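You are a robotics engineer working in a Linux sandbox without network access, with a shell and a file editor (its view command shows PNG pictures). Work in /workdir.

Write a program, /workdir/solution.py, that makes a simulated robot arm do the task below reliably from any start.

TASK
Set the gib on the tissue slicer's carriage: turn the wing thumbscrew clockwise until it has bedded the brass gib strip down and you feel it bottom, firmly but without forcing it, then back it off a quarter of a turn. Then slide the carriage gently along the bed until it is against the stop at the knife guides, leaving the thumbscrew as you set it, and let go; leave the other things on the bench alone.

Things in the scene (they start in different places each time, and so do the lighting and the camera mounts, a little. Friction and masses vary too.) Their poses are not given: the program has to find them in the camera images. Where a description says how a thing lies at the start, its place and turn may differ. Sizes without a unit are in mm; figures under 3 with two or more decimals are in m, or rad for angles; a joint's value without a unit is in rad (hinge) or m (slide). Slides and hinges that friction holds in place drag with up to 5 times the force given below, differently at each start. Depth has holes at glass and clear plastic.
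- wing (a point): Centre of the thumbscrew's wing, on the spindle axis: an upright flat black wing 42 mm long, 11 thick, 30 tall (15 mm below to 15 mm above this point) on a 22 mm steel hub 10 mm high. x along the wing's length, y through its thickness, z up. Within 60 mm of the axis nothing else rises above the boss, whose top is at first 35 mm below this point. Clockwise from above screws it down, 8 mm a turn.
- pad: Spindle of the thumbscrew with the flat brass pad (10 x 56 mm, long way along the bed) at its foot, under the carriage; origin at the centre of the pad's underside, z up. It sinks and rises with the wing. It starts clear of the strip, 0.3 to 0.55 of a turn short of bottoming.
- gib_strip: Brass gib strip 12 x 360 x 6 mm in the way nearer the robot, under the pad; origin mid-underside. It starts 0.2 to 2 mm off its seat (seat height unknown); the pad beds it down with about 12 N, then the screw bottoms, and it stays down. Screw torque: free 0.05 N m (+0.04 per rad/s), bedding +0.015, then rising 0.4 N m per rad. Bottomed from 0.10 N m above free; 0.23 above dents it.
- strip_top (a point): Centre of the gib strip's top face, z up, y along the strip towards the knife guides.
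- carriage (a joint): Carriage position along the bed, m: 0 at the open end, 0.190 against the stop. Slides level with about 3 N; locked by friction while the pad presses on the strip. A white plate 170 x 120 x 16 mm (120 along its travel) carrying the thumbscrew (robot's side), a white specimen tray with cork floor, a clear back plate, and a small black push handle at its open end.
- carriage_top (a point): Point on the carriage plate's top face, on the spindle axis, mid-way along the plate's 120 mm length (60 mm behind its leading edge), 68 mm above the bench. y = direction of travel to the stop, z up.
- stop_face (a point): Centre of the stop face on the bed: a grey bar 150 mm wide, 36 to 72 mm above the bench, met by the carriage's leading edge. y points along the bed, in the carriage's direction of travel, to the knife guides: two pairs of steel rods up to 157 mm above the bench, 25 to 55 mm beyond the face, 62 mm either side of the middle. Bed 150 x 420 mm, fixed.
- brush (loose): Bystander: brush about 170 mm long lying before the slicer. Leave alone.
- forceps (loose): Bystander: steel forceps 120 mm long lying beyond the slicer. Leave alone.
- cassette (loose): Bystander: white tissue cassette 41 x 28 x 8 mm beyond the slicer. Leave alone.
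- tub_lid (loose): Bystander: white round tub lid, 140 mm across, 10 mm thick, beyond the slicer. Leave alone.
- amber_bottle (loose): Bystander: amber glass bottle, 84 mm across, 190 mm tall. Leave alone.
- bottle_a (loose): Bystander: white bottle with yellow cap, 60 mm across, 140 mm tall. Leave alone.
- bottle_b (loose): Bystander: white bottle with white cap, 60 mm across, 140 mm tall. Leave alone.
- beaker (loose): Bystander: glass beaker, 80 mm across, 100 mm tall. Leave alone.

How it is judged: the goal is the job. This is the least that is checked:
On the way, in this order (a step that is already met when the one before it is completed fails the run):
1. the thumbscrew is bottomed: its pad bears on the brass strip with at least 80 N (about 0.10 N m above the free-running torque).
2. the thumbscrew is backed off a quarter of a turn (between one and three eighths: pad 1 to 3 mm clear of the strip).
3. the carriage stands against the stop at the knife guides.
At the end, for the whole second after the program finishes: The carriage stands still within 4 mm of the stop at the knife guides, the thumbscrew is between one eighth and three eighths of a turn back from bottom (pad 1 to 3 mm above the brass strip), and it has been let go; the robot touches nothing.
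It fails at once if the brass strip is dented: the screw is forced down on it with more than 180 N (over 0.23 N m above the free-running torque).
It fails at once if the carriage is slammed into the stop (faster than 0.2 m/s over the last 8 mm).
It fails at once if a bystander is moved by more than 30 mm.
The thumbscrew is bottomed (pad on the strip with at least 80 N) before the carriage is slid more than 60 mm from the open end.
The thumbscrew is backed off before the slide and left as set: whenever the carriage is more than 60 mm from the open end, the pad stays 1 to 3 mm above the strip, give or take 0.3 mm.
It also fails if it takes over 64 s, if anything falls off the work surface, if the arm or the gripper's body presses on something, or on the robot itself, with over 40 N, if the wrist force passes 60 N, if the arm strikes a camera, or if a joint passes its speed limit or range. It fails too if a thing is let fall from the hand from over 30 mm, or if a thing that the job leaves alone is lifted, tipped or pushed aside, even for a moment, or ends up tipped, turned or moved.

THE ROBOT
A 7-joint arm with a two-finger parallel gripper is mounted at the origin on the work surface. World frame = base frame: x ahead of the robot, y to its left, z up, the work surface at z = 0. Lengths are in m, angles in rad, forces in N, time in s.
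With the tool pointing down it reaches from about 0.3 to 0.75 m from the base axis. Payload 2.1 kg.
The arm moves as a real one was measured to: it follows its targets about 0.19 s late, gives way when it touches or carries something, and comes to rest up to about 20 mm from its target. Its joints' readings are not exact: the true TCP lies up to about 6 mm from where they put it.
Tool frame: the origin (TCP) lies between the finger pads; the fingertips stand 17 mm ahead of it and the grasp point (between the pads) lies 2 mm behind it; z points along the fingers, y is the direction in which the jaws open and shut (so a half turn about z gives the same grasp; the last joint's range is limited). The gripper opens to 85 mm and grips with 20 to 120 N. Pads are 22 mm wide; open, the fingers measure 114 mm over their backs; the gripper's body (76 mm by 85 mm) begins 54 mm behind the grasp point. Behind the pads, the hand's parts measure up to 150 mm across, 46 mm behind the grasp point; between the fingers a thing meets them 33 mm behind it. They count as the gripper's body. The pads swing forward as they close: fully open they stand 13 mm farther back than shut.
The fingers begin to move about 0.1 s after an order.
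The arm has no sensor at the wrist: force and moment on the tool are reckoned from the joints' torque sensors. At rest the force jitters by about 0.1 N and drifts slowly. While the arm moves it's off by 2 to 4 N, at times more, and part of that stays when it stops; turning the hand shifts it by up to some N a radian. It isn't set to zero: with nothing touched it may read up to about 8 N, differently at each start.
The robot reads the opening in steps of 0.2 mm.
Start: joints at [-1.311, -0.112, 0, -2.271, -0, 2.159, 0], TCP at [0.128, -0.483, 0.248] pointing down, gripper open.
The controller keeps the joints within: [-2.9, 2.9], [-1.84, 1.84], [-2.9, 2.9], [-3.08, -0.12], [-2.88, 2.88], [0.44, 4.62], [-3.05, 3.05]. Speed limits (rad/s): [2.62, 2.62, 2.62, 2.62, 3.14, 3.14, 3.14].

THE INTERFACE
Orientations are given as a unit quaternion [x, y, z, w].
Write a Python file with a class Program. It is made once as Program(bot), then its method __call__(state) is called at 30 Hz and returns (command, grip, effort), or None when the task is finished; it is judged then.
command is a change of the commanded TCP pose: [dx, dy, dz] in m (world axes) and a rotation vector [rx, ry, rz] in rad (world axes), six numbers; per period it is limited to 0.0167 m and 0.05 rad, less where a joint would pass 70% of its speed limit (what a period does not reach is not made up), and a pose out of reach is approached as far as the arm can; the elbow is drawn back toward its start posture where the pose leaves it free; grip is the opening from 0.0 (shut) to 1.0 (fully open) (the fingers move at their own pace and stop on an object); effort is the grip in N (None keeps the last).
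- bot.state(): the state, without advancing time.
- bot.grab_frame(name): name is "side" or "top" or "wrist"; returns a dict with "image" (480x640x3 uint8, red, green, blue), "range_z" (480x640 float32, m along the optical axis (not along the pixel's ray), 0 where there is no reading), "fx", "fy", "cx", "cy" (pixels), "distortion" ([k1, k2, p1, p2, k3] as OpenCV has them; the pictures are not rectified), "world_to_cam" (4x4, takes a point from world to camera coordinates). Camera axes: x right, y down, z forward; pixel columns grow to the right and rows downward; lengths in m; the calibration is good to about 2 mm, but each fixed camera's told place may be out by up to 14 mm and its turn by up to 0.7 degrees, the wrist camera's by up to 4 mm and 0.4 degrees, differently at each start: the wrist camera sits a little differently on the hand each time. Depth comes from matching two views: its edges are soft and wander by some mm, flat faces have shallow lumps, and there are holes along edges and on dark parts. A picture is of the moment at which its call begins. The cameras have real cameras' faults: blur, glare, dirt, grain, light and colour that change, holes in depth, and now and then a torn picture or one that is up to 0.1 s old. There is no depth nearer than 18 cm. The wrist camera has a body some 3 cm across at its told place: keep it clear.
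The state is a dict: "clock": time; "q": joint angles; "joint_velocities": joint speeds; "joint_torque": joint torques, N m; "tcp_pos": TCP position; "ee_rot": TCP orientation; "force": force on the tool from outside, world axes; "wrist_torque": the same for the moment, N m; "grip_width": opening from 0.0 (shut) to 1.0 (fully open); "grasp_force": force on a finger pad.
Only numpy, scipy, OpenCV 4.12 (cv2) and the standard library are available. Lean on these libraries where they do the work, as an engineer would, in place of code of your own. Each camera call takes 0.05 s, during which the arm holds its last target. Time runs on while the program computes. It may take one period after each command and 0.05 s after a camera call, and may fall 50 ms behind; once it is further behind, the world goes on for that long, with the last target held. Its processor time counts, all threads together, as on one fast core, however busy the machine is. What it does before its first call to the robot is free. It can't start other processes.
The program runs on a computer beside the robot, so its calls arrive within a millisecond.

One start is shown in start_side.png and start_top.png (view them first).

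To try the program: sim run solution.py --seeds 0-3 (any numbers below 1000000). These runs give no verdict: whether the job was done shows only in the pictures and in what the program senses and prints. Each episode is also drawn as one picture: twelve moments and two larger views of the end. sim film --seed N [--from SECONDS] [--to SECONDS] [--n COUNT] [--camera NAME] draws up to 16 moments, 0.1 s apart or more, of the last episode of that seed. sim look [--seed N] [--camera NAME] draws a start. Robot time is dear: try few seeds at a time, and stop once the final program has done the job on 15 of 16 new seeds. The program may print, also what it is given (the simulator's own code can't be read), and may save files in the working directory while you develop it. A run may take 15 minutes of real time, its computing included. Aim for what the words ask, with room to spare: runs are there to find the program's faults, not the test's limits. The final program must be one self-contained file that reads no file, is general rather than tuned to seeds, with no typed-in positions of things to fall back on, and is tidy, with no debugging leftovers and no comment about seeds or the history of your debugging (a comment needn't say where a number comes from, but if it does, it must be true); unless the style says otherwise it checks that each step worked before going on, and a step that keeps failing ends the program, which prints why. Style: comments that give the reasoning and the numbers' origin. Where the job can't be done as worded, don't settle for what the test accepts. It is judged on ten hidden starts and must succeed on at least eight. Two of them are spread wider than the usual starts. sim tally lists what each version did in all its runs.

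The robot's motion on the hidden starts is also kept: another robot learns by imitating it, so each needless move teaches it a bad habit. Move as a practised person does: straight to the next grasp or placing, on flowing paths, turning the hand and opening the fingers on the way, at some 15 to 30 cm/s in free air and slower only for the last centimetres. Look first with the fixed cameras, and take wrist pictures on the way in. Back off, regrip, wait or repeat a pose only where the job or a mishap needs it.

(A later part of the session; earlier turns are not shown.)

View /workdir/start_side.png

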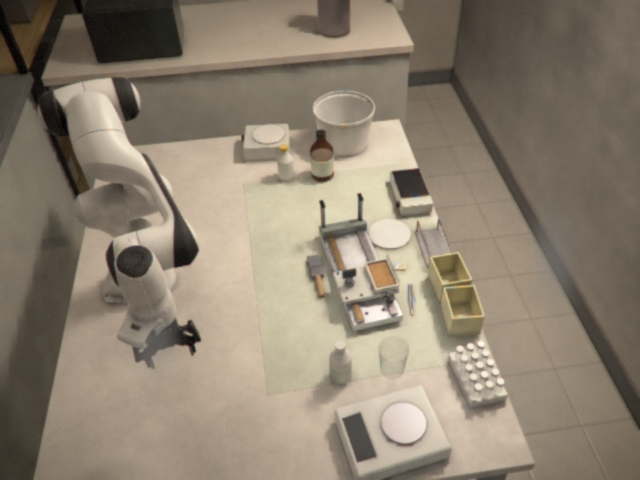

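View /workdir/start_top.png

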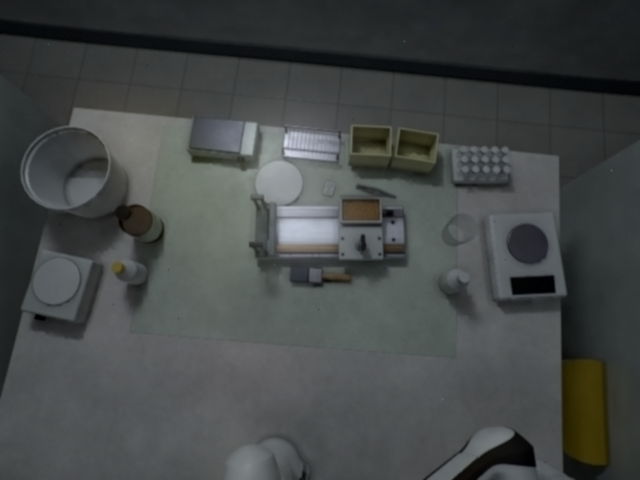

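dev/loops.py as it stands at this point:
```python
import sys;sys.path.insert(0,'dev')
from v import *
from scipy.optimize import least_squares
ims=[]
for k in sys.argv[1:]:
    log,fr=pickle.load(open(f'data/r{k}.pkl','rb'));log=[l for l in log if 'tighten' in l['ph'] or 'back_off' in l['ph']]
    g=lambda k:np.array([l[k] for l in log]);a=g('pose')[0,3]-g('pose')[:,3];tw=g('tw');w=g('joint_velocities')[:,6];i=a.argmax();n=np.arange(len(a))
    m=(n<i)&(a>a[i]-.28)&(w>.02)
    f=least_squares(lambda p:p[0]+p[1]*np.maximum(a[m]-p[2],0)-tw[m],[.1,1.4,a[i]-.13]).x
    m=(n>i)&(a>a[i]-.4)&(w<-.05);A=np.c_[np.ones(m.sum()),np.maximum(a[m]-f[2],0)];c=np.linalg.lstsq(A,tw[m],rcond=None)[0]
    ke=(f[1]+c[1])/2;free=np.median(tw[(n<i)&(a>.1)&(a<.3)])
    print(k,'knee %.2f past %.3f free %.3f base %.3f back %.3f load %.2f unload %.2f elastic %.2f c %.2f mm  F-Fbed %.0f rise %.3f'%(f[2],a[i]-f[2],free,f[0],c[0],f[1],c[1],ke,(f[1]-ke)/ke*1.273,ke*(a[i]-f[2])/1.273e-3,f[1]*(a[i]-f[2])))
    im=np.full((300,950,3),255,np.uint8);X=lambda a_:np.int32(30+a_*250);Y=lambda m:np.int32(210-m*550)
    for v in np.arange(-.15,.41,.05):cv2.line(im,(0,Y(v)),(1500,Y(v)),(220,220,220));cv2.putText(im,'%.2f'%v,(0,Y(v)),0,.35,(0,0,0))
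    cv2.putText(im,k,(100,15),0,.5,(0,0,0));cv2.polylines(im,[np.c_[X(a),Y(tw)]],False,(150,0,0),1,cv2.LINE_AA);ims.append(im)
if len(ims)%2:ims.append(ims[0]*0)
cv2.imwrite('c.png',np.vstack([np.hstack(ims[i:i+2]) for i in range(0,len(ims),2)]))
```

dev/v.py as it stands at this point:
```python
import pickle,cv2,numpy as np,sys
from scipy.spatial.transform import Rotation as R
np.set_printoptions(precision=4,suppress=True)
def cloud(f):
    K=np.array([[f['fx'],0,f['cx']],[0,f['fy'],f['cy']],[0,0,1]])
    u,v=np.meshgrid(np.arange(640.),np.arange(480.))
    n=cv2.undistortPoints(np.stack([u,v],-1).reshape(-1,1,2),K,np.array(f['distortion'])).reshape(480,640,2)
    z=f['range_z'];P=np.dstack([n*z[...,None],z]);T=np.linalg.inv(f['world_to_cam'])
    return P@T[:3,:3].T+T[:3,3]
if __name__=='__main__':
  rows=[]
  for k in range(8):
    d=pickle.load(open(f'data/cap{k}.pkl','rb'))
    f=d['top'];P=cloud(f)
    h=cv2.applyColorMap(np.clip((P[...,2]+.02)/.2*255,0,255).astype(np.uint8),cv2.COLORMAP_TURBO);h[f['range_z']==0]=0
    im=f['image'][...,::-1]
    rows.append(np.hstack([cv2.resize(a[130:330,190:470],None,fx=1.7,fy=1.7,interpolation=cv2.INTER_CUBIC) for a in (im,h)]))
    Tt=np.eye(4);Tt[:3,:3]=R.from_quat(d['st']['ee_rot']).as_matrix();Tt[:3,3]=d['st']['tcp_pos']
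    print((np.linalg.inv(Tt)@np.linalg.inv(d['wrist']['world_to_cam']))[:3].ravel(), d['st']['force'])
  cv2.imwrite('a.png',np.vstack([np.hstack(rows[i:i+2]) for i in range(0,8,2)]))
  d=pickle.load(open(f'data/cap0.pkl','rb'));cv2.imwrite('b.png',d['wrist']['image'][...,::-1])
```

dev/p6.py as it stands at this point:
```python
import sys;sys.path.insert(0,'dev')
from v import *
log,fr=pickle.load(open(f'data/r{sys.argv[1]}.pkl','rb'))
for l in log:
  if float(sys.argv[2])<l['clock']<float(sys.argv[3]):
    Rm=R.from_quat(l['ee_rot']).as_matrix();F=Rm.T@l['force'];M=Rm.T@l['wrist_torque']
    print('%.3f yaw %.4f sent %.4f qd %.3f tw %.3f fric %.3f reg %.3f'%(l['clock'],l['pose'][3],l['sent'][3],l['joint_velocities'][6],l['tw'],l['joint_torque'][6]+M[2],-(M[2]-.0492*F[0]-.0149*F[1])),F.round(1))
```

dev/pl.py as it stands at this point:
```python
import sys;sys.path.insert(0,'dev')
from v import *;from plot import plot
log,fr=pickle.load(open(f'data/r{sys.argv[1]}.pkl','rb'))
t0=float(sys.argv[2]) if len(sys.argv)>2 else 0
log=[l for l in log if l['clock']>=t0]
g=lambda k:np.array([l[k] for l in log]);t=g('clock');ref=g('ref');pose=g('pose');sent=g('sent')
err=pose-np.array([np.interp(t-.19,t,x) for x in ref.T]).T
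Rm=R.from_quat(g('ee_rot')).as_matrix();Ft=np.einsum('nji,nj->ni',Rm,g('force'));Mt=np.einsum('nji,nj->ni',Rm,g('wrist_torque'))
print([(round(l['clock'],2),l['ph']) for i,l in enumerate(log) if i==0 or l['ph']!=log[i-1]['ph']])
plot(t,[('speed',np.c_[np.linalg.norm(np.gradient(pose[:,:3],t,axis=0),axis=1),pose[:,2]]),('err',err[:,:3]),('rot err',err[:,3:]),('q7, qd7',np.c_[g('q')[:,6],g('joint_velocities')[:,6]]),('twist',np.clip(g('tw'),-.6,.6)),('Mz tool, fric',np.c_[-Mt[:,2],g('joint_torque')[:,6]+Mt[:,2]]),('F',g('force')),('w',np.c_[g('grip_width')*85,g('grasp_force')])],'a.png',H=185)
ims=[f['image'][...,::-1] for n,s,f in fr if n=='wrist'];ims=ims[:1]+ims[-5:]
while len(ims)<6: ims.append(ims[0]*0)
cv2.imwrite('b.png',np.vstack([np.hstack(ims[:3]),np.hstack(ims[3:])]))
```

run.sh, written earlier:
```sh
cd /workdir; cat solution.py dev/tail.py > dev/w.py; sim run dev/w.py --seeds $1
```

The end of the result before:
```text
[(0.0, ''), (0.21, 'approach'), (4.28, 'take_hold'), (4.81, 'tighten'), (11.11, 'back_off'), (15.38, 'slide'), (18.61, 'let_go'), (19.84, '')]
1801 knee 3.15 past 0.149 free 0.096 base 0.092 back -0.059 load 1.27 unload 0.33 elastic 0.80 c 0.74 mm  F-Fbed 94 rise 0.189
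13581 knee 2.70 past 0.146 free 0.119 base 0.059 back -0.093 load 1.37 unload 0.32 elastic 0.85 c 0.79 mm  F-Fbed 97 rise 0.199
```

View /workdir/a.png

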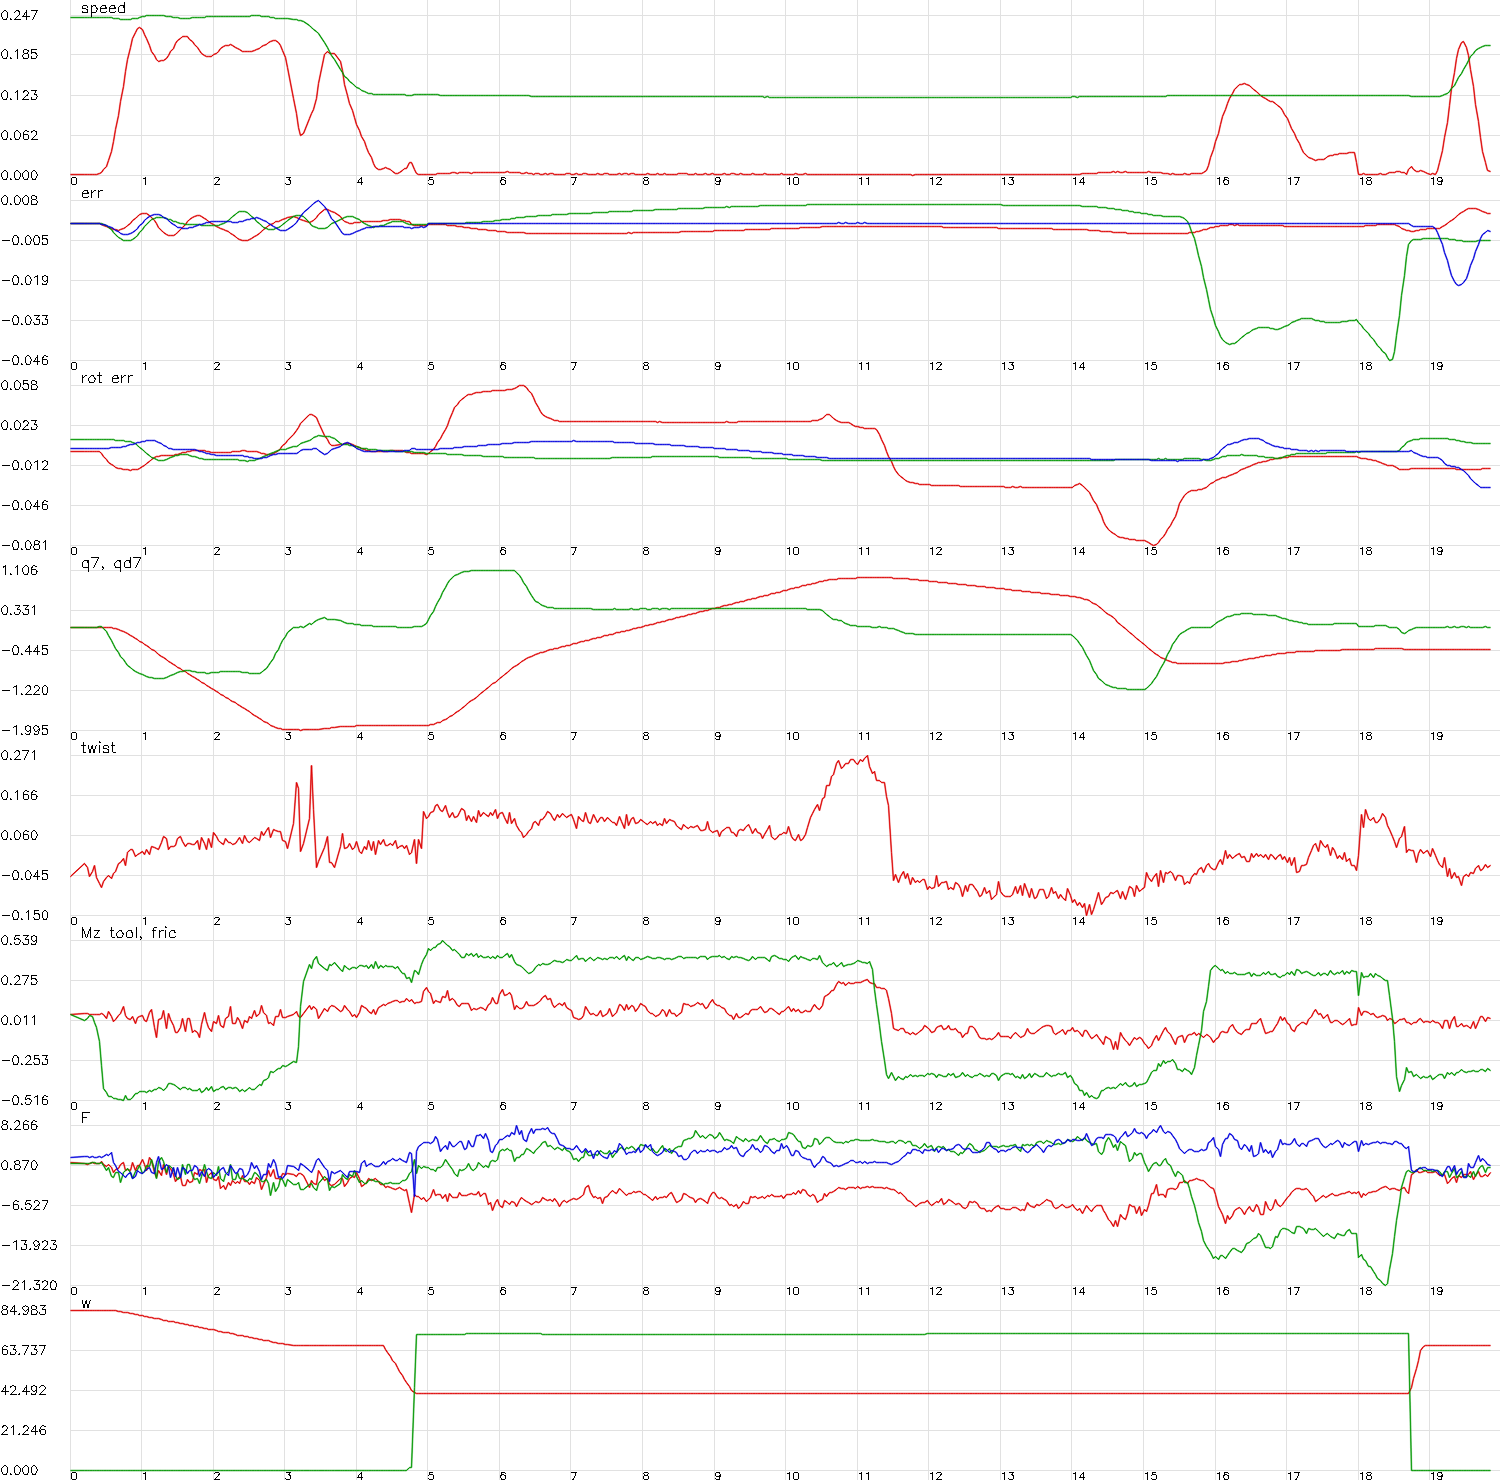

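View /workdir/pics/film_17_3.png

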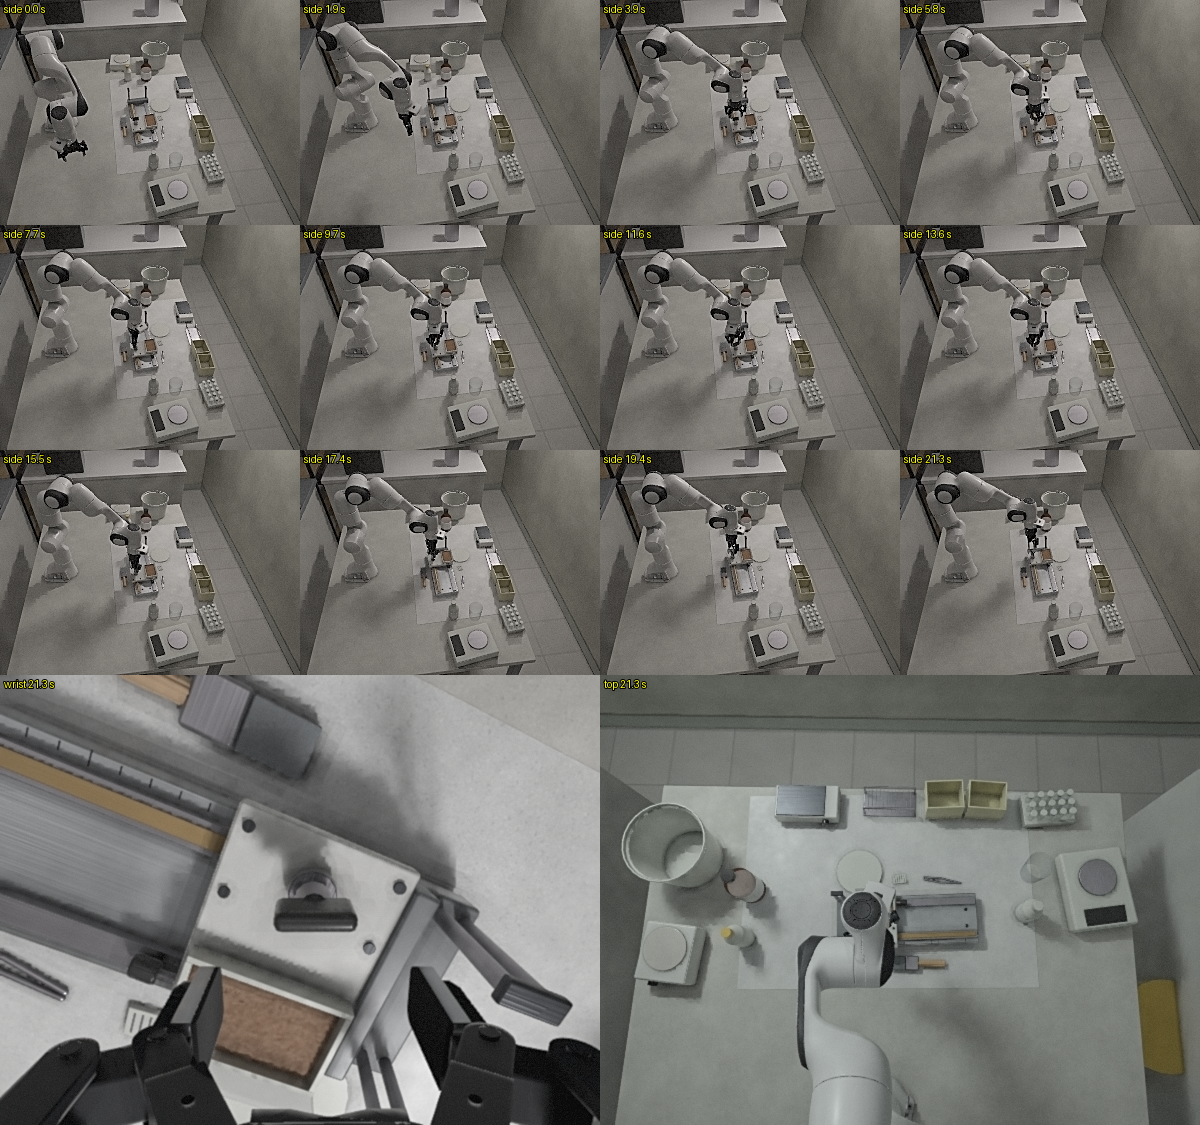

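```bash
cd /workdir; bash dev/run.sh 4-9 | tee out.txt; python3 dev/loops.py 1801 13581 $(grep ' log ' out.txt | awk '{print $2}')
```

View /workdir/c.png

```text
seed 4: ran (19.22 s, 0.15 s of it while the program computed)
  peaks (forces smoothed over 0.04 s; joint_speed as a share of its limit): {'wrist_N': 18.22, 'joint_speed': 0.38}
  printed:
    2.67 [ 0.3964 -0.1868  0.2437] [ 0.4258 -0.1756  0.1162  2.9543]
    2.88 [ 0.4127 -0.1704  0.235 ] [ 0.4273 -0.1754  0.1163  2.9344]
    3.10 [ 0.4238 -0.1727  0.2147] [ 0.4269 -0.1752  0.1158  2.9384]
    3.32 [ 0.4305 -0.1749  0.1785] [ 0.4267 -0.1753  0.1155  2.9329]
    width 0.0410 miss [ 0.0008 -0.001  -0.0001 -0.0019 -0.     -0.0006] [-0.0006 -0.0003 -0.0001 -0.0002 -0.0001  0.0018]
    stop at 2.2017681996259384 0.0815791607380868
    left -0.000699236564746547 lead 0.04198309211503245
    after [ 0.0012 -0.0003] -0.018344839292284476
    log 45988
seed 5: ran (23.64 s, 0.14 s of it while the program computed)
  peaks (forces smoothed over 0.04 s; joint_speed as a share of its limit): {'wrist_N': 19.57, 'joint_speed': 0.38}
  printed:
    2.70 [ 0.4611 -0.2723  0.2444] [ 0.4851 -0.2666  0.1162  3.1372]
    2.92 [ 0.4802 -0.2606  0.236 ] [ 0.4866 -0.2666  0.1163 -3.11  ]
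    3.13 [ 0.4849 -0.2632  0.215 ] [ 0.4874 -0.2662  0.1161 -3.1255]
    3.35 [ 0.4898 -0.2697  0.1807] [ 0.4866 -0.266   0.1159 -3.1294]
    width 0.0410 miss [ 0.001  -0.0002  0.0002  0.0038 -0.0026  0.0008] [ 0.0012 -0.      0.0003  0.0038 -0.0043  0.0005]
    stop at 3.5540111563809895 0.06442285062293528
    left -0.00762781003156679 lead 0.04596214412324713
    after [0.0021 0.0001] -0.01273158539569863
    log 5266
seed 6: ran (20.25 s, 0.15 s of it while the program computed)
  peaks (forces smoothed over 0.04 s; joint_speed as a share of its limit): {'wrist_N': 18.95, 'joint_speed': 0.38}
  printed:
    2.70 [ 0.4483 -0.0653  0.2409] [ 0.4749 -0.0371  0.1221  3.0689]
    2.92 [ 0.4673 -0.0381  0.2362] [ 0.4757 -0.0367  0.1221  3.068 ]
    3.13 [ 0.4768 -0.0364  0.2212] [ 0.476  -0.0366  0.1218  3.0744]
    3.35 [ 0.4799 -0.0376  0.1881] [ 0.476  -0.0366  0.1215  3.0592]
    width 0.0402 miss [ 0.0013  0.0011 -0.0005  0.0008  0.0002  0.0001] [ 0.0002 -0.     -0.0004 -0.0013 -0.0007  0.0005]
    stop at 2.521795384710528 0.06972815584974627
    left -0.0020352159705518402 lead 0.04615465990482921
    after [0.0011 0.0006] -0.014091076425845728
    log 177
seed 7: ran (21.52 s, 0.16 s of it while the program computed)
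  peaks (forces smoothed over 0.04 s; joint_speed as a share of its limit): {'wrist_N': 20.1, 'joint_speed': 0.38}
  printed:
    3.03 [ 0.4727 -0.167   0.2428] [ 0.4944 -0.1516  0.1193 -2.9241]
    3.25 [ 0.4879 -0.1518  0.238 ] [ 0.4952 -0.1514  0.1191 -2.9433]
    3.47 [ 0.4924 -0.1508  0.2179] [ 0.4954 -0.1511  0.1189 -2.941 ]
    3.68 [ 0.5003 -0.1524  0.184 ] [ 0.4947 -0.1507  0.1187 -2.9443]
    width 0.0410 miss [ 0.001  -0.      0.0001 -0.0001 -0.0015 -0.0002] [-0.0009 -0.0014  0.0001 -0.003  -0.0023  0.002 ]
    stop at 2.7904757423501656 0.08068349963606634
    left -0.0023811981571809637 lead 0.04706119607010056
    after [ 0.0033 -0.0005] -0.009520815255561033
    log 8066
seed 8: ran (21.82 s, 0.15 s of it while the program computed)
  peaks (forces smoothed over 0.04 s; joint_speed as a share of its limit): {'wrist_N': 18.94, 'joint_speed': 0.38}
  printed:
    2.87 [ 0.4923 -0.0526  0.2417] [ 0.5122 -0.0265  0.1179 -2.9218]
    3.08 [ 0.5086 -0.0342  0.2367] [ 0.5129 -0.026   0.1179 -2.9178]
    3.30 [ 0.5147 -0.0285  0.2142] [ 0.5136 -0.0258  0.1177 -2.903 ]
    3.52 [ 0.5179 -0.0247  0.1782] [ 0.5131 -0.0251  0.1177 -2.9341]
    width 0.0410 miss [ 0.0011 -0.0002 -0.0013  0.0016 -0.0009  0.0002] [-0.001  -0.0013 -0.0009  0.0001 -0.0028  0.0031]
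    stop at 2.906912784201399 0.07010247539496828
    left -0.0022767384879720798 lead 0.04782632550136361
    after [ 0.0036 -0.0008] -0.03312440205571576
    log 5816
seed 9: ran (20.24 s, 0.14 s of it while the program computed)
  peaks (forces smoothed over 0.04 s; joint_speed as a share of its limit): {'wrist_N': 13.1, 'joint_speed': 0.37}
  printed:
    3.00 [ 0.587  -0.1656  0.2417] [ 0.6002 -0.1597  0.1186 -2.9216]
    3.22 [ 0.6103 -0.1517  0.2358] [ 0.6011 -0.1598  0.1185 -2.936 ]
    3.43 [ 0.6085 -0.1588  0.2156] [ 0.6006 -0.1592  0.1185 -2.9286]
    3.65 [ 0.6044 -0.1646  0.1808] [ 0.5999 -0.1586  0.1182 -2.9372]
    width 0.0410 miss [ 0.0012  0.0013 -0.0014  0.0064 -0.0086  0.0018] [ 0.0014 -0.0004 -0.0011 -0.0013 -0.0071 -0.0009]
    stop at 2.2497364466065486 0.10639581524959353
    left -0.002763470802583906 lead 0.03628783957479744
    after [-0.0002  0.0012] -0.0030548496318152374
    log 8025
seed 4 drawn, picture: /workdir/pics/film_23_4.png
seed 5 drawn, picture: /workdir/pics/film_23_5.png
seed 6 drawn, picture: /workdir/pics/film_23_6.png
seed 7 drawn, picture: /workdir/pics/film_23_7.png
seed 8 drawn, picture: /workdir/pics/film_23_8.png
seed 9 drawn, picture: /workdir/pics/film_23_9.png
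6 run
1801 knee 3.15 past 0.149 free 0.096 base 0.092 back -0.059 load 1.27 unload 0.33 elastic 0.80 c 0.74 mm  F-Fbed 94 rise 0.189
13581 knee 2.70 past 0.146 free 0.119 base 0.059 back -0.093 load 1.37 unload 0.32 elastic 0.85 c 0.79 mm  F-Fbed 97 rise 0.199
45988 knee 2.06 past 0.162 free 0.099 base 0.073 back -0.065 load 1.28 unload 0.23 elastic 0.75 c 0.89 mm  F-Fbed 96 rise 0.208
5266 knee 3.42 past 0.153 free 0.139 base 0.065 back -0.162 load 1.25 unload 0.27 elastic 0.76 c 0.82 mm  F-Fbed 92 rise 0.192
177 knee 2.39 past 0.150 free 0.109 base 0.070 back -0.077 load 1.29 unload 0.29 elastic 0.79 c 0.80 mm  F-Fbed 93 rise 0.193
8066 knee 2.65 past 0.157 free 0.128 base 0.079 back -0.103 load 1.19 unload 0.26 elastic 0.72 c 0.82 mm  F-Fbed 89 rise 0.187
5816 knee 2.78 past 0.150 free 0.136 base 0.071 back -0.105 load 1.33 unload 0.30 elastic 0.81 c 0.80 mm  F-Fbed 96 rise 0.199
8025 knee 2.06 past 0.210 free 0.162 base 0.108 back -0.117 load 0.81 unload 0.09 elastic 0.45 c 1.02 mm  F-Fbed 74 rise 0.169
```

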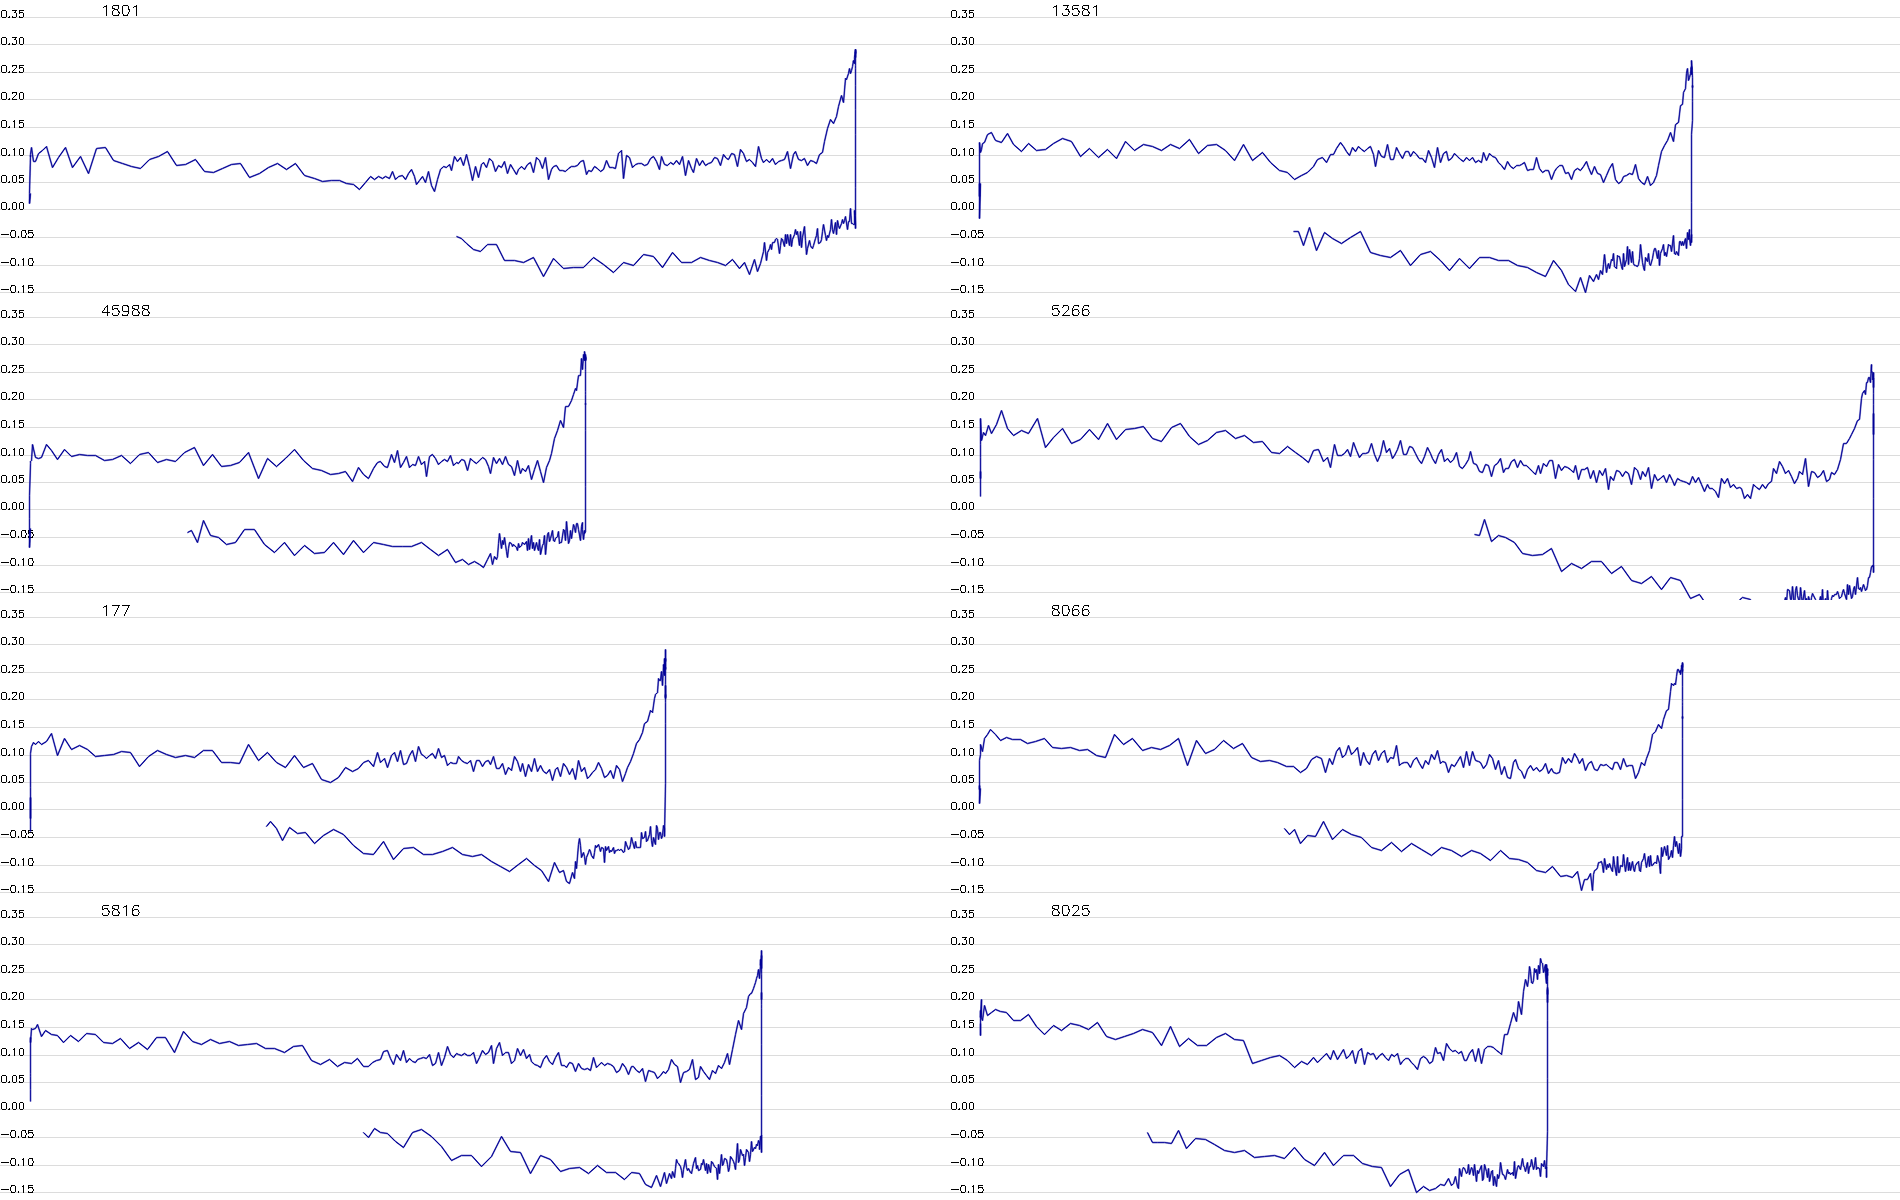

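```bash
cd /workdir; cat > dev/p6.py <<'E'
import sys;sys.path.insert(0,'dev')
from v import *
log,fr=pickle.load(open(f'data/r{sys.argv[1]}.pkl','rb'))
T=[l for l in log if 'tighten' in l['ph']];t1=T[-1]['clock']
for l in log:
  if t1-2.2<l['clock']<t1+.8:
    Rm=R.from_quat(l['ee_rot']).as_matrix();F=Rm.T@l['force'];M=Rm.T@l['wrist_torque']
    print('%.3f a %.4f lag %.4f qd %.3f tw %.3f fric %.3f Mz %.3f'%(l['clock'],T[0]['pose'][3]-l['pose'][3],l['pose'][3]-l['sent'][3],l['joint_velocities'][6],l['tw'],l['joint_torque'][6]+M[2],-M[2]),F.round(1),l['q'][[0,1,2,4]],l['grip_width'].__round__(4))
E
python3 dev/p6.py 8025; python3 dev/pl.py 8025
```

View /workdir/a.png

```text
7.725 a 1.7619 lag 0.1011 qd 0.348 tw 0.094 fric 0.389 Mz -0.032 [-7.3 -7.  -1.8] [-0.173   0.3986 -0.0887  0.049 ] 0.4766
7.758 a 1.7736 lag 0.1012 qd 0.348 tw 0.097 fric 0.387 Mz -0.085 [-6.5 -7.  -1.4] [-0.1727  0.3985 -0.0888  0.0493] 0.4766
7.792 a 1.7853 lag 0.1011 qd 0.347 tw 0.094 fric 0.395 Mz 0.073 [-7.9 -6.  -0.9] [-0.1725  0.3985 -0.0891  0.0495] 0.4766
7.825 a 1.7969 lag 0.1012 qd 0.347 tw 0.084 fric 0.400 Mz 0.049 [-7.4 -6.   0.1] [-0.1723  0.3985 -0.0892  0.0498] 0.4766
7.858 a 1.8088 lag 0.1010 qd 0.346 tw 0.088 fric 0.399 Mz 0.082 [-7.3 -5.5  0.3] [-0.1721  0.3986 -0.0895  0.05  ] 0.4766
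7.892 a 1.8201 lag 0.1013 qd 0.343 tw 0.113 fric 0.392 Mz 0.089 [-7.6 -6.   0.7] [-0.1718  0.3985 -0.0896  0.0502] 0.4766
7.925 a 1.8317 lag 0.1014 qd 0.345 tw 0.103 fric 0.401 Mz 0.086 [-6.9 -5.4  0.8] [-0.1716  0.3986 -0.0898  0.0505] 0.4766
7.958 a 1.8433 lag 0.1015 qd 0.345 tw 0.105 fric 0.395 Mz 0.013 [-6.6 -6.3  0.5] [-0.1714  0.3986 -0.09    0.0507] 0.4766
7.992 a 1.8548 lag 0.1016 qd 0.346 tw 0.089 fric 0.414 Mz 0.087 [-6.9 -5.3  1.2] [-0.1712  0.3985 -0.0902  0.0509] 0.4766
8.025 a 1.8665 lag 0.1016 qd 0.346 tw 0.120 fric 0.385 Mz 0.192 [-6.8 -4.1  2.1] [-0.1711  0.3986 -0.0904  0.0512] 0.4766
8.058 a 1.8781 lag 0.1017 qd 0.346 tw 0.111 fric 0.398 Mz 0.205 [-6.4 -3.9  2.3] [-0.1708  0.3985 -0.0905  0.0514] 0.4766
8.092 a 1.8896 lag 0.1018 qd 0.345 tw 0.107 fric 0.401 Mz 0.182 [-6.  -3.5  2.9] [-0.1706  0.3986 -0.0907  0.0517] 0.4766
8.125 a 1.9013 lag 0.1018 qd 0.347 tw 0.108 fric 0.399 Mz 0.238 [-6.2 -3.2  2.9] [-0.1704  0.3986 -0.0908  0.0519] 0.4766
8.158 a 1.9130 lag 0.1018 qd 0.346 tw 0.102 fric 0.408 Mz 0.210 [-6.8 -4.4  2.1] [-0.1703  0.3986 -0.091   0.0521] 0.4766
8.192 a 1.9247 lag 0.1018 qd 0.346 tw 0.105 fric 0.402 Mz 0.277 [-7.7 -4.4  2.1] [-0.1701  0.3987 -0.0911  0.0524] 0.4766
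8.225 a 1.9363 lag 0.1018 qd 0.347 tw 0.091 fric 0.418 Mz 0.201 [-7.1 -4.7  2.8] [-0.1699  0.3986 -0.0912  0.0526] 0.4766
8.258 a 1.9480 lag 0.1018 qd 0.349 tw 0.090 fric 0.414 Mz 0.204 [-6.4 -4.2  2.2] [-0.1698  0.3987 -0.0914  0.0529] 0.4766
8.292 a 1.9596 lag 0.1018 qd 0.346 tw 0.102 fric 0.409 Mz 0.202 [-6.2 -3.9  3.3] [-0.1696  0.3987 -0.0916  0.0531] 0.4766
8.325 a 1.9713 lag 0.1018 qd 0.346 tw 0.110 fric 0.404 Mz 0.324 [-7.4 -2.9  3.7] [-0.1694  0.3987 -0.0917  0.0534] 0.4766
8.358 a 1.9830 lag 0.1017 qd 0.347 tw 0.089 fric 0.419 Mz 0.329 [-7.6 -3.1  3. ] [-0.1692  0.3988 -0.0919  0.0536] 0.4766
8.392 a 1.9946 lag 0.1018 qd 0.347 tw 0.112 fric 0.400 Mz 0.287 [-7.6 -3.7  3.1] [-0.169   0.3987 -0.092   0.0538] 0.4766
8.425 a 2.0063 lag 0.1018 qd 0.347 tw 0.085 fric 0.425 Mz 0.268 [-7.5 -3.5  3.6] [-0.1688  0.3988 -0.0922  0.0541] 0.4766
8.458 a 2.0180 lag 0.1018 qd 0.346 tw 0.110 fric 0.401 Mz 0.268 [-6.8 -3.2  3.7] [-0.1686  0.3989 -0.0924  0.0543] 0.4766
8.492 a 2.0296 lag 0.1018 qd 0.347 tw 0.116 fric 0.392 Mz 0.299 [-6.6 -2.4  3.4] [-0.1685  0.3989 -0.0925  0.0546] 0.4766
8.525 a 2.0414 lag 0.1017 qd 0.349 tw 0.115 fric 0.394 Mz 0.302 [-7.2 -2.7  3.8] [-0.1683  0.3989 -0.0927  0.0548] 0.4766
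8.558 a 2.0530 lag 0.1018 qd 0.349 tw 0.113 fric 0.394 Mz 0.283 [-7.1 -3.3  3.8] [-0.168   0.399  -0.0929  0.055 ] 0.4766
8.592 a 2.0647 lag 0.1018 qd 0.348 tw 0.107 fric 0.402 Mz 0.163 [-7.5 -4.6  2.8] [-0.1679  0.399  -0.093   0.0552] 0.4766
8.625 a 2.0764 lag 0.1017 qd 0.349 tw 0.104 fric 0.402 Mz 0.195 [-7.3 -4.5  2.1] [-0.1677  0.3991 -0.0931  0.0555] 0.4766
8.658 a 2.0879 lag 0.1018 qd 0.348 tw 0.100 fric 0.408 Mz 0.191 [-6.9 -4.3  3.1] [-0.1675  0.3991 -0.0933  0.0557] 0.4766
8.692 a 2.0996 lag 0.1018 qd 0.344 tw 0.136 fric 0.392 Mz 0.167 [-6.5 -4.4  2.5] [-0.1673  0.3991 -0.0934  0.0559] 0.4766
8.725 a 2.1111 lag 0.1020 qd 0.342 tw 0.138 fric 0.402 Mz 0.131 [-6.3 -4.7  2. ] [-0.1672  0.3991 -0.0935  0.0561] 0.4766
8.758 a 2.1225 lag 0.0989 qd 0.339 tw 0.156 fric 0.400 Mz 0.167 [-6.3 -4.2  2.6] [-0.167   0.3991 -0.0937  0.0563] 0.4766
8.792 a 2.1338 lag 0.0927 qd 0.337 tw 0.177 fric 0.398 Mz 0.171 [-6.2 -4.1  2. ] [-0.1668  0.3991 -0.0938  0.0564] 0.4766
8.825 a 2.1451 lag 0.0847 qd 0.336 tw 0.161 fric 0.410 Mz 0.182 [-6.  -4.1  2.3] [-0.1667  0.3991 -0.094   0.0566] 0.4766
8.858 a 2.1559 lag 0.0772 qd 0.319 tw 0.198 fric 0.361 Mz 0.173 [-5.4 -4.1  2.5] [-0.1665  0.3992 -0.094   0.0566] 0.4766
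8.892 a 2.1660 lag 0.0704 qd 0.286 tw 0.173 fric 0.369 Mz 0.089 [-4.7 -4.4  2.4] [-0.1664  0.3991 -0.0941  0.0567] 0.4766
8.925 a 2.1747 lag 0.0650 qd 0.242 tw 0.215 fric 0.339 Mz 0.171 [-5.  -3.7  2.9] [-0.1664  0.3992 -0.094   0.0567] 0.4766
8.958 a 2.1822 lag 0.0609 qd 0.206 tw 0.237 fric 0.336 Mz 0.211 [-5.5 -3.7  3.3] [-0.1663  0.3991 -0.0941  0.0567] 0.4766
8.992 a 2.1885 lag 0.0579 qd 0.179 tw 0.224 fric 0.365 Mz 0.162 [-4.7 -3.8  3.7] [-0.1664  0.3991 -0.0941  0.0566] 0.4766
9.025 a 2.1940 lag 0.0557 qd 0.159 tw 0.237 fric 0.368 Mz 0.221 [-5.7 -3.9  3.6] [-0.1664  0.3991 -0.094   0.0566] 0.4766
9.058 a 2.1989 lag 0.0542 qd 0.142 tw 0.261 fric 0.363 Mz 0.297 [-5.8 -3.1  3.4] [-0.1663  0.3991 -0.0941  0.0567] 0.4766
9.092 a 2.2034 lag 0.0530 qd 0.133 tw 0.251 fric 0.371 Mz 0.299 [-5.9 -3.1  2.9] [-0.1662  0.3992 -0.094   0.0567] 0.4766
9.125 a 2.2076 lag 0.0522 qd 0.124 tw 0.232 fric 0.397 Mz 0.322 [-5.7 -2.9  2.4] [-0.1662  0.3992 -0.094   0.0566] 0.4766
9.158 a 2.2116 lag 0.0514 qd 0.117 tw 0.230 fric 0.406 Mz 0.297 [-5.7 -3.5  1.8] [-0.1662  0.3991 -0.094   0.0567] 0.4766
9.192 a 2.2154 lag 0.0510 qd 0.113 tw 0.235 fric 0.401 Mz 0.310 [-5.9 -3.3  1.5] [-0.1662  0.3991 -0.094   0.0567] 0.4766
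9.225 a 2.2191 lag 0.0507 qd 0.109 tw 0.257 fric 0.386 Mz 0.333 [-5.6 -2.9  1. ] [-0.1662  0.3991 -0.094   0.0567] 0.4766
9.258 a 2.2227 lag 0.0504 qd 0.108 tw 0.249 fric 0.391 Mz 0.325 [-5.6 -3.2  1.6] [-0.1662  0.3991 -0.094   0.0567] 0.4766
9.292 a 2.2262 lag 0.0502 qd 0.104 tw 0.255 fric 0.396 Mz 0.340 [-6.  -3.3  1.8] [-0.1662  0.3991 -0.094   0.0567] 0.4766
9.325 a 2.2296 lag 0.0502 qd 0.103 tw 0.238 fric 0.412 Mz 0.314 [-6.2 -3.8  2.5] [-0.1661  0.3991 -0.094   0.0567] 0.4766
9.358 a 2.2330 lag 0.0501 qd 0.101 tw 0.262 fric 0.392 Mz 0.350 [-6.3 -3.8  2.4] [-0.1661  0.3991 -0.094   0.0567] 0.4766
9.392 a 2.2364 lag 0.0500 qd 0.101 tw 0.258 fric 0.393 Mz 0.356 [-6.1 -3.6  2.5] [-0.1662  0.3992 -0.094   0.0567] 0.4766
9.425 a 2.2397 lag 0.0501 qd 0.101 tw 0.248 fric 0.412 Mz 0.318 [-5.9 -3.5  2.3] [-0.1661  0.3991 -0.094   0.0567] 0.4766
9.458 a 2.2430 lag 0.0501 qd 0.100 tw 0.276 fric 0.379 Mz 0.340 [-6.  -3.4  1.9] [-0.166   0.3991 -0.0939  0.0566] 0.4766
9.492 a 2.2462 lag 0.0502 qd 0.099 tw 0.268 fric 0.393 Mz 0.326 [-5.7 -3.4  2.2] [-0.166   0.3991 -0.0939  0.0567] 0.4766
9.525 a 2.2497 lag 0.0467 qd 0.100 tw 0.266 fric 0.390 Mz 0.364 [-5.4 -2.6  2.2] [-0.1661  0.3991 -0.0939  0.0567] 0.4766
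9.558 a 2.2529 lag 0.0435 qd 0.100 tw 0.251 fric 0.404 Mz 0.378 [-5.3 -2.3  2. ] [-0.1661  0.3991 -0.0939  0.0566] 0.4766
9.592 a 2.2564 lag 0.0400 qd 0.100 tw 0.256 fric 0.389 Mz 0.402 [-5.6 -2.2  2. ] [-0.1662  0.3991 -0.0939  0.0566] 0.4766
9.625 a 2.2594 lag 0.0370 qd 0.083 tw 0.257 fric 0.369 Mz 0.396 [-5.7 -2.1  1.9] [-0.1661  0.3991 -0.0939  0.0567] 0.4766
9.658 a 2.2617 lag 0.0347 qd 0.063 tw 0.265 fric 0.373 Mz 0.409 [-5.7 -1.8  1.7] [-0.1661  0.3991 -0.0938  0.0567] 0.4766
9.692 a 2.2636 lag 0.0329 qd 0.050 tw 0.249 fric 0.385 Mz 0.446 [-5.7 -1.5  1.5] [-0.1661  0.3991 -0.0938  0.0566] 0.4766
9.725 a 2.2652 lag 0.0312 qd 0.039 tw 0.230 fric 0.404 Mz 0.448 [-6.2 -1.6  1.6] [-0.1661  0.3991 -0.0938  0.0567] 0.4766
9.758 a 2.2661 lag 0.0303 qd 0.030 tw 0.254 fric 0.386 Mz 0.484 [-6.2 -1.4  1.2] [-0.1661  0.3991 -0.0937  0.0567] 0.4766
9.792 a 2.2671 lag 0.0294 qd 0.024 tw 0.260 fric 0.377 Mz 0.485 [-6.2 -1.2  1.2] [-0.1661  0.3991 -0.0937  0.0567] 0.4766
9.825 a 2.2678 lag 0.0286 qd 0.020 tw 0.264 fric 0.366 Mz 0.480 [-6.3 -1.4  1. ] [-0.1661  0.3991 -0.0938  0.0566] 0.4766
9.858 a 2.2683 lag 0.0281 qd 0.015 tw 0.245 fric 0.390 Mz 0.459 [-5.9 -1.1  1. ] [-0.1661  0.3991 -0.0937  0.0567] 0.4766
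9.892 a 2.2688 lag 0.0277 qd 0.012 tw 0.258 fric 0.379 Mz 0.458 [-5.8 -1.1  1.2] [-0.1661  0.3991 -0.0937  0.0567] 0.4766
9.925 a 2.2691 lag 0.0240 qd 0.011 tw 0.254 fric 0.377 Mz 0.457 [-5.9 -1.1  1.2] [-0.1661  0.3991 -0.0937  0.0566] 0.4766
9.958 a 2.2695 lag 0.0186 qd 0.010 tw 0.256 fric 0.370 Mz 0.456 [-5.9 -1.   1.2] [-0.1661  0.3992 -0.0937  0.0567] 0.4766
9.992 a 2.2698 lag 0.0133 qd 0.008 tw 0.233 fric 0.379 Mz 0.445 [-5.8 -0.8  1.3] [-0.1661  0.3991 -0.0937  0.0566] 0.4766
10.025 a 2.2698 lag 0.0083 qd -0.000 tw 0.210 fric 0.338 Mz 0.450 [-5.9 -0.8  1.5] [-0.1662  0.3992 -0.0935  0.0566] 0.4766
10.058 a 2.2699 lag 0.0032 qd -0.001 tw 0.220 fric 0.205 Mz 0.444 [-6.1 -0.6  1.1] [-0.1666  0.3991 -0.0932  0.0566] 0.4766
10.092 a 2.2700 lag -0.0019 qd 0.001 tw 0.221 fric 0.079 Mz 0.449 [-6.  -0.3  0.7] [-0.1673  0.3991 -0.0925  0.0566] 0.4766
10.125 a 2.2700 lag -0.0069 qd 0.000 tw 0.223 fric -0.046 Mz 0.460 [-6.3 -0.2  0.1] [-0.1681  0.3991 -0.0917  0.0566] 0.4766
10.158 a 2.2703 lag -0.0122 qd 0.000 tw 0.195 fric -0.143 Mz 0.461 [-6.6 -0.  -0.8] [-0.1692  0.3991 -0.0907  0.0567] 0.4766
10.192 a 2.2704 lag -0.0173 qd 0.001 tw 0.210 fric -0.282 Mz 0.454 [-6.6  0.1 -1.6] [-0.1704  0.3991 -0.0896  0.0567] 0.4766
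10.225 a 2.2705 lag -0.0224 qd -0.005 tw 0.218 fric -0.394 Mz 0.463 [-7.   0.3 -2.3] [-0.1717  0.3991 -0.0884  0.0567] 0.4766
10.258 a 2.2700 lag -0.0269 qd -0.019 tw 0.163 fric -0.387 Mz 0.394 [-7.1 -0.1 -2.9] [-0.1729  0.3991 -0.0871  0.0565] 0.4766
10.292 a 2.2694 lag -0.0313 qd -0.021 tw 0.057 fric -0.372 Mz 0.301 [-7.2  0.  -3. ] [-0.1743  0.3991 -0.0858  0.0562] 0.4766
10.325 a 2.2684 lag -0.0353 qd -0.018 tw -0.038 fric -0.378 Mz 0.195 [-7.2 -0.  -2.6] [-0.1756  0.399  -0.0844  0.0558] 0.4766
10.358 a 2.2678 lag -0.0397 qd -0.022 tw -0.111 fric -0.393 Mz 0.108 [-6.9 -0.  -2.4] [-0.1771  0.399  -0.083   0.0554] 0.4766
10.392 a 2.2664 lag -0.0433 qd -0.043 tw -0.123 fric -0.384 Mz 0.118 [-7.   0.1 -2.7] [-0.1786  0.3989 -0.0815  0.0549] 0.4766
10.425 a 2.2642 lag -0.0461 qd -0.063 tw -0.104 fric -0.394 Mz 0.108 [-7.2 -0.2 -2.5] [-0.1802  0.3989 -0.0799  0.0541] 0.4766
10.458 a 2.2612 lag -0.0481 qd -0.078 tw -0.106 fric -0.390 Mz 0.109 [-7.3 -0.5 -2.6] [-0.1816  0.3989 -0.0784  0.0533] 0.4766
10.492 a 2.2579 lag -0.0498 qd -0.093 tw -0.091 fric -0.389 Mz 0.119 [-7.7 -0.6 -2.2] [-0.1831  0.3988 -0.0768  0.0524] 0.4766
10.525 a 2.2540 lag -0.0509 qd -0.102 tw -0.102 fric -0.381 Mz 0.106 [-7.5 -0.5 -1.9] [-0.1846  0.3987 -0.0752  0.0515] 0.4766
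10.558 a 2.2499 lag -0.0518 qd -0.109 tw -0.101 fric -0.384 Mz 0.117 [-7.6 -0.5 -2.4] [-0.1861  0.3987 -0.0737  0.0507] 0.4766
10.592 a 2.2457 lag -0.0526 qd -0.115 tw -0.098 fric -0.383 Mz 0.112 [-8.  -0.3 -2.6] [-0.1875  0.3987 -0.0721  0.0499] 0.4766
10.625 a 2.2413 lag -0.0532 qd -0.119 tw -0.121 fric -0.364 Mz 0.125 [-7.9 -0.3 -2. ] [-0.189   0.3986 -0.0706  0.049 ] 0.4766
10.658 a 2.2366 lag -0.0536 qd -0.124 tw -0.106 fric -0.370 Mz 0.112 [-8.  -0.5 -2.2] [-0.1905  0.3986 -0.0691  0.0481] 0.4766
[(0.0, ''), (0.23, 'approach'), (4.42, 'take_hold'), (4.96, 'tighten'), (9.93, 'back_off'), (14.22, 'slide'), (17.56, 'let_go'), (18.79, '')]
```

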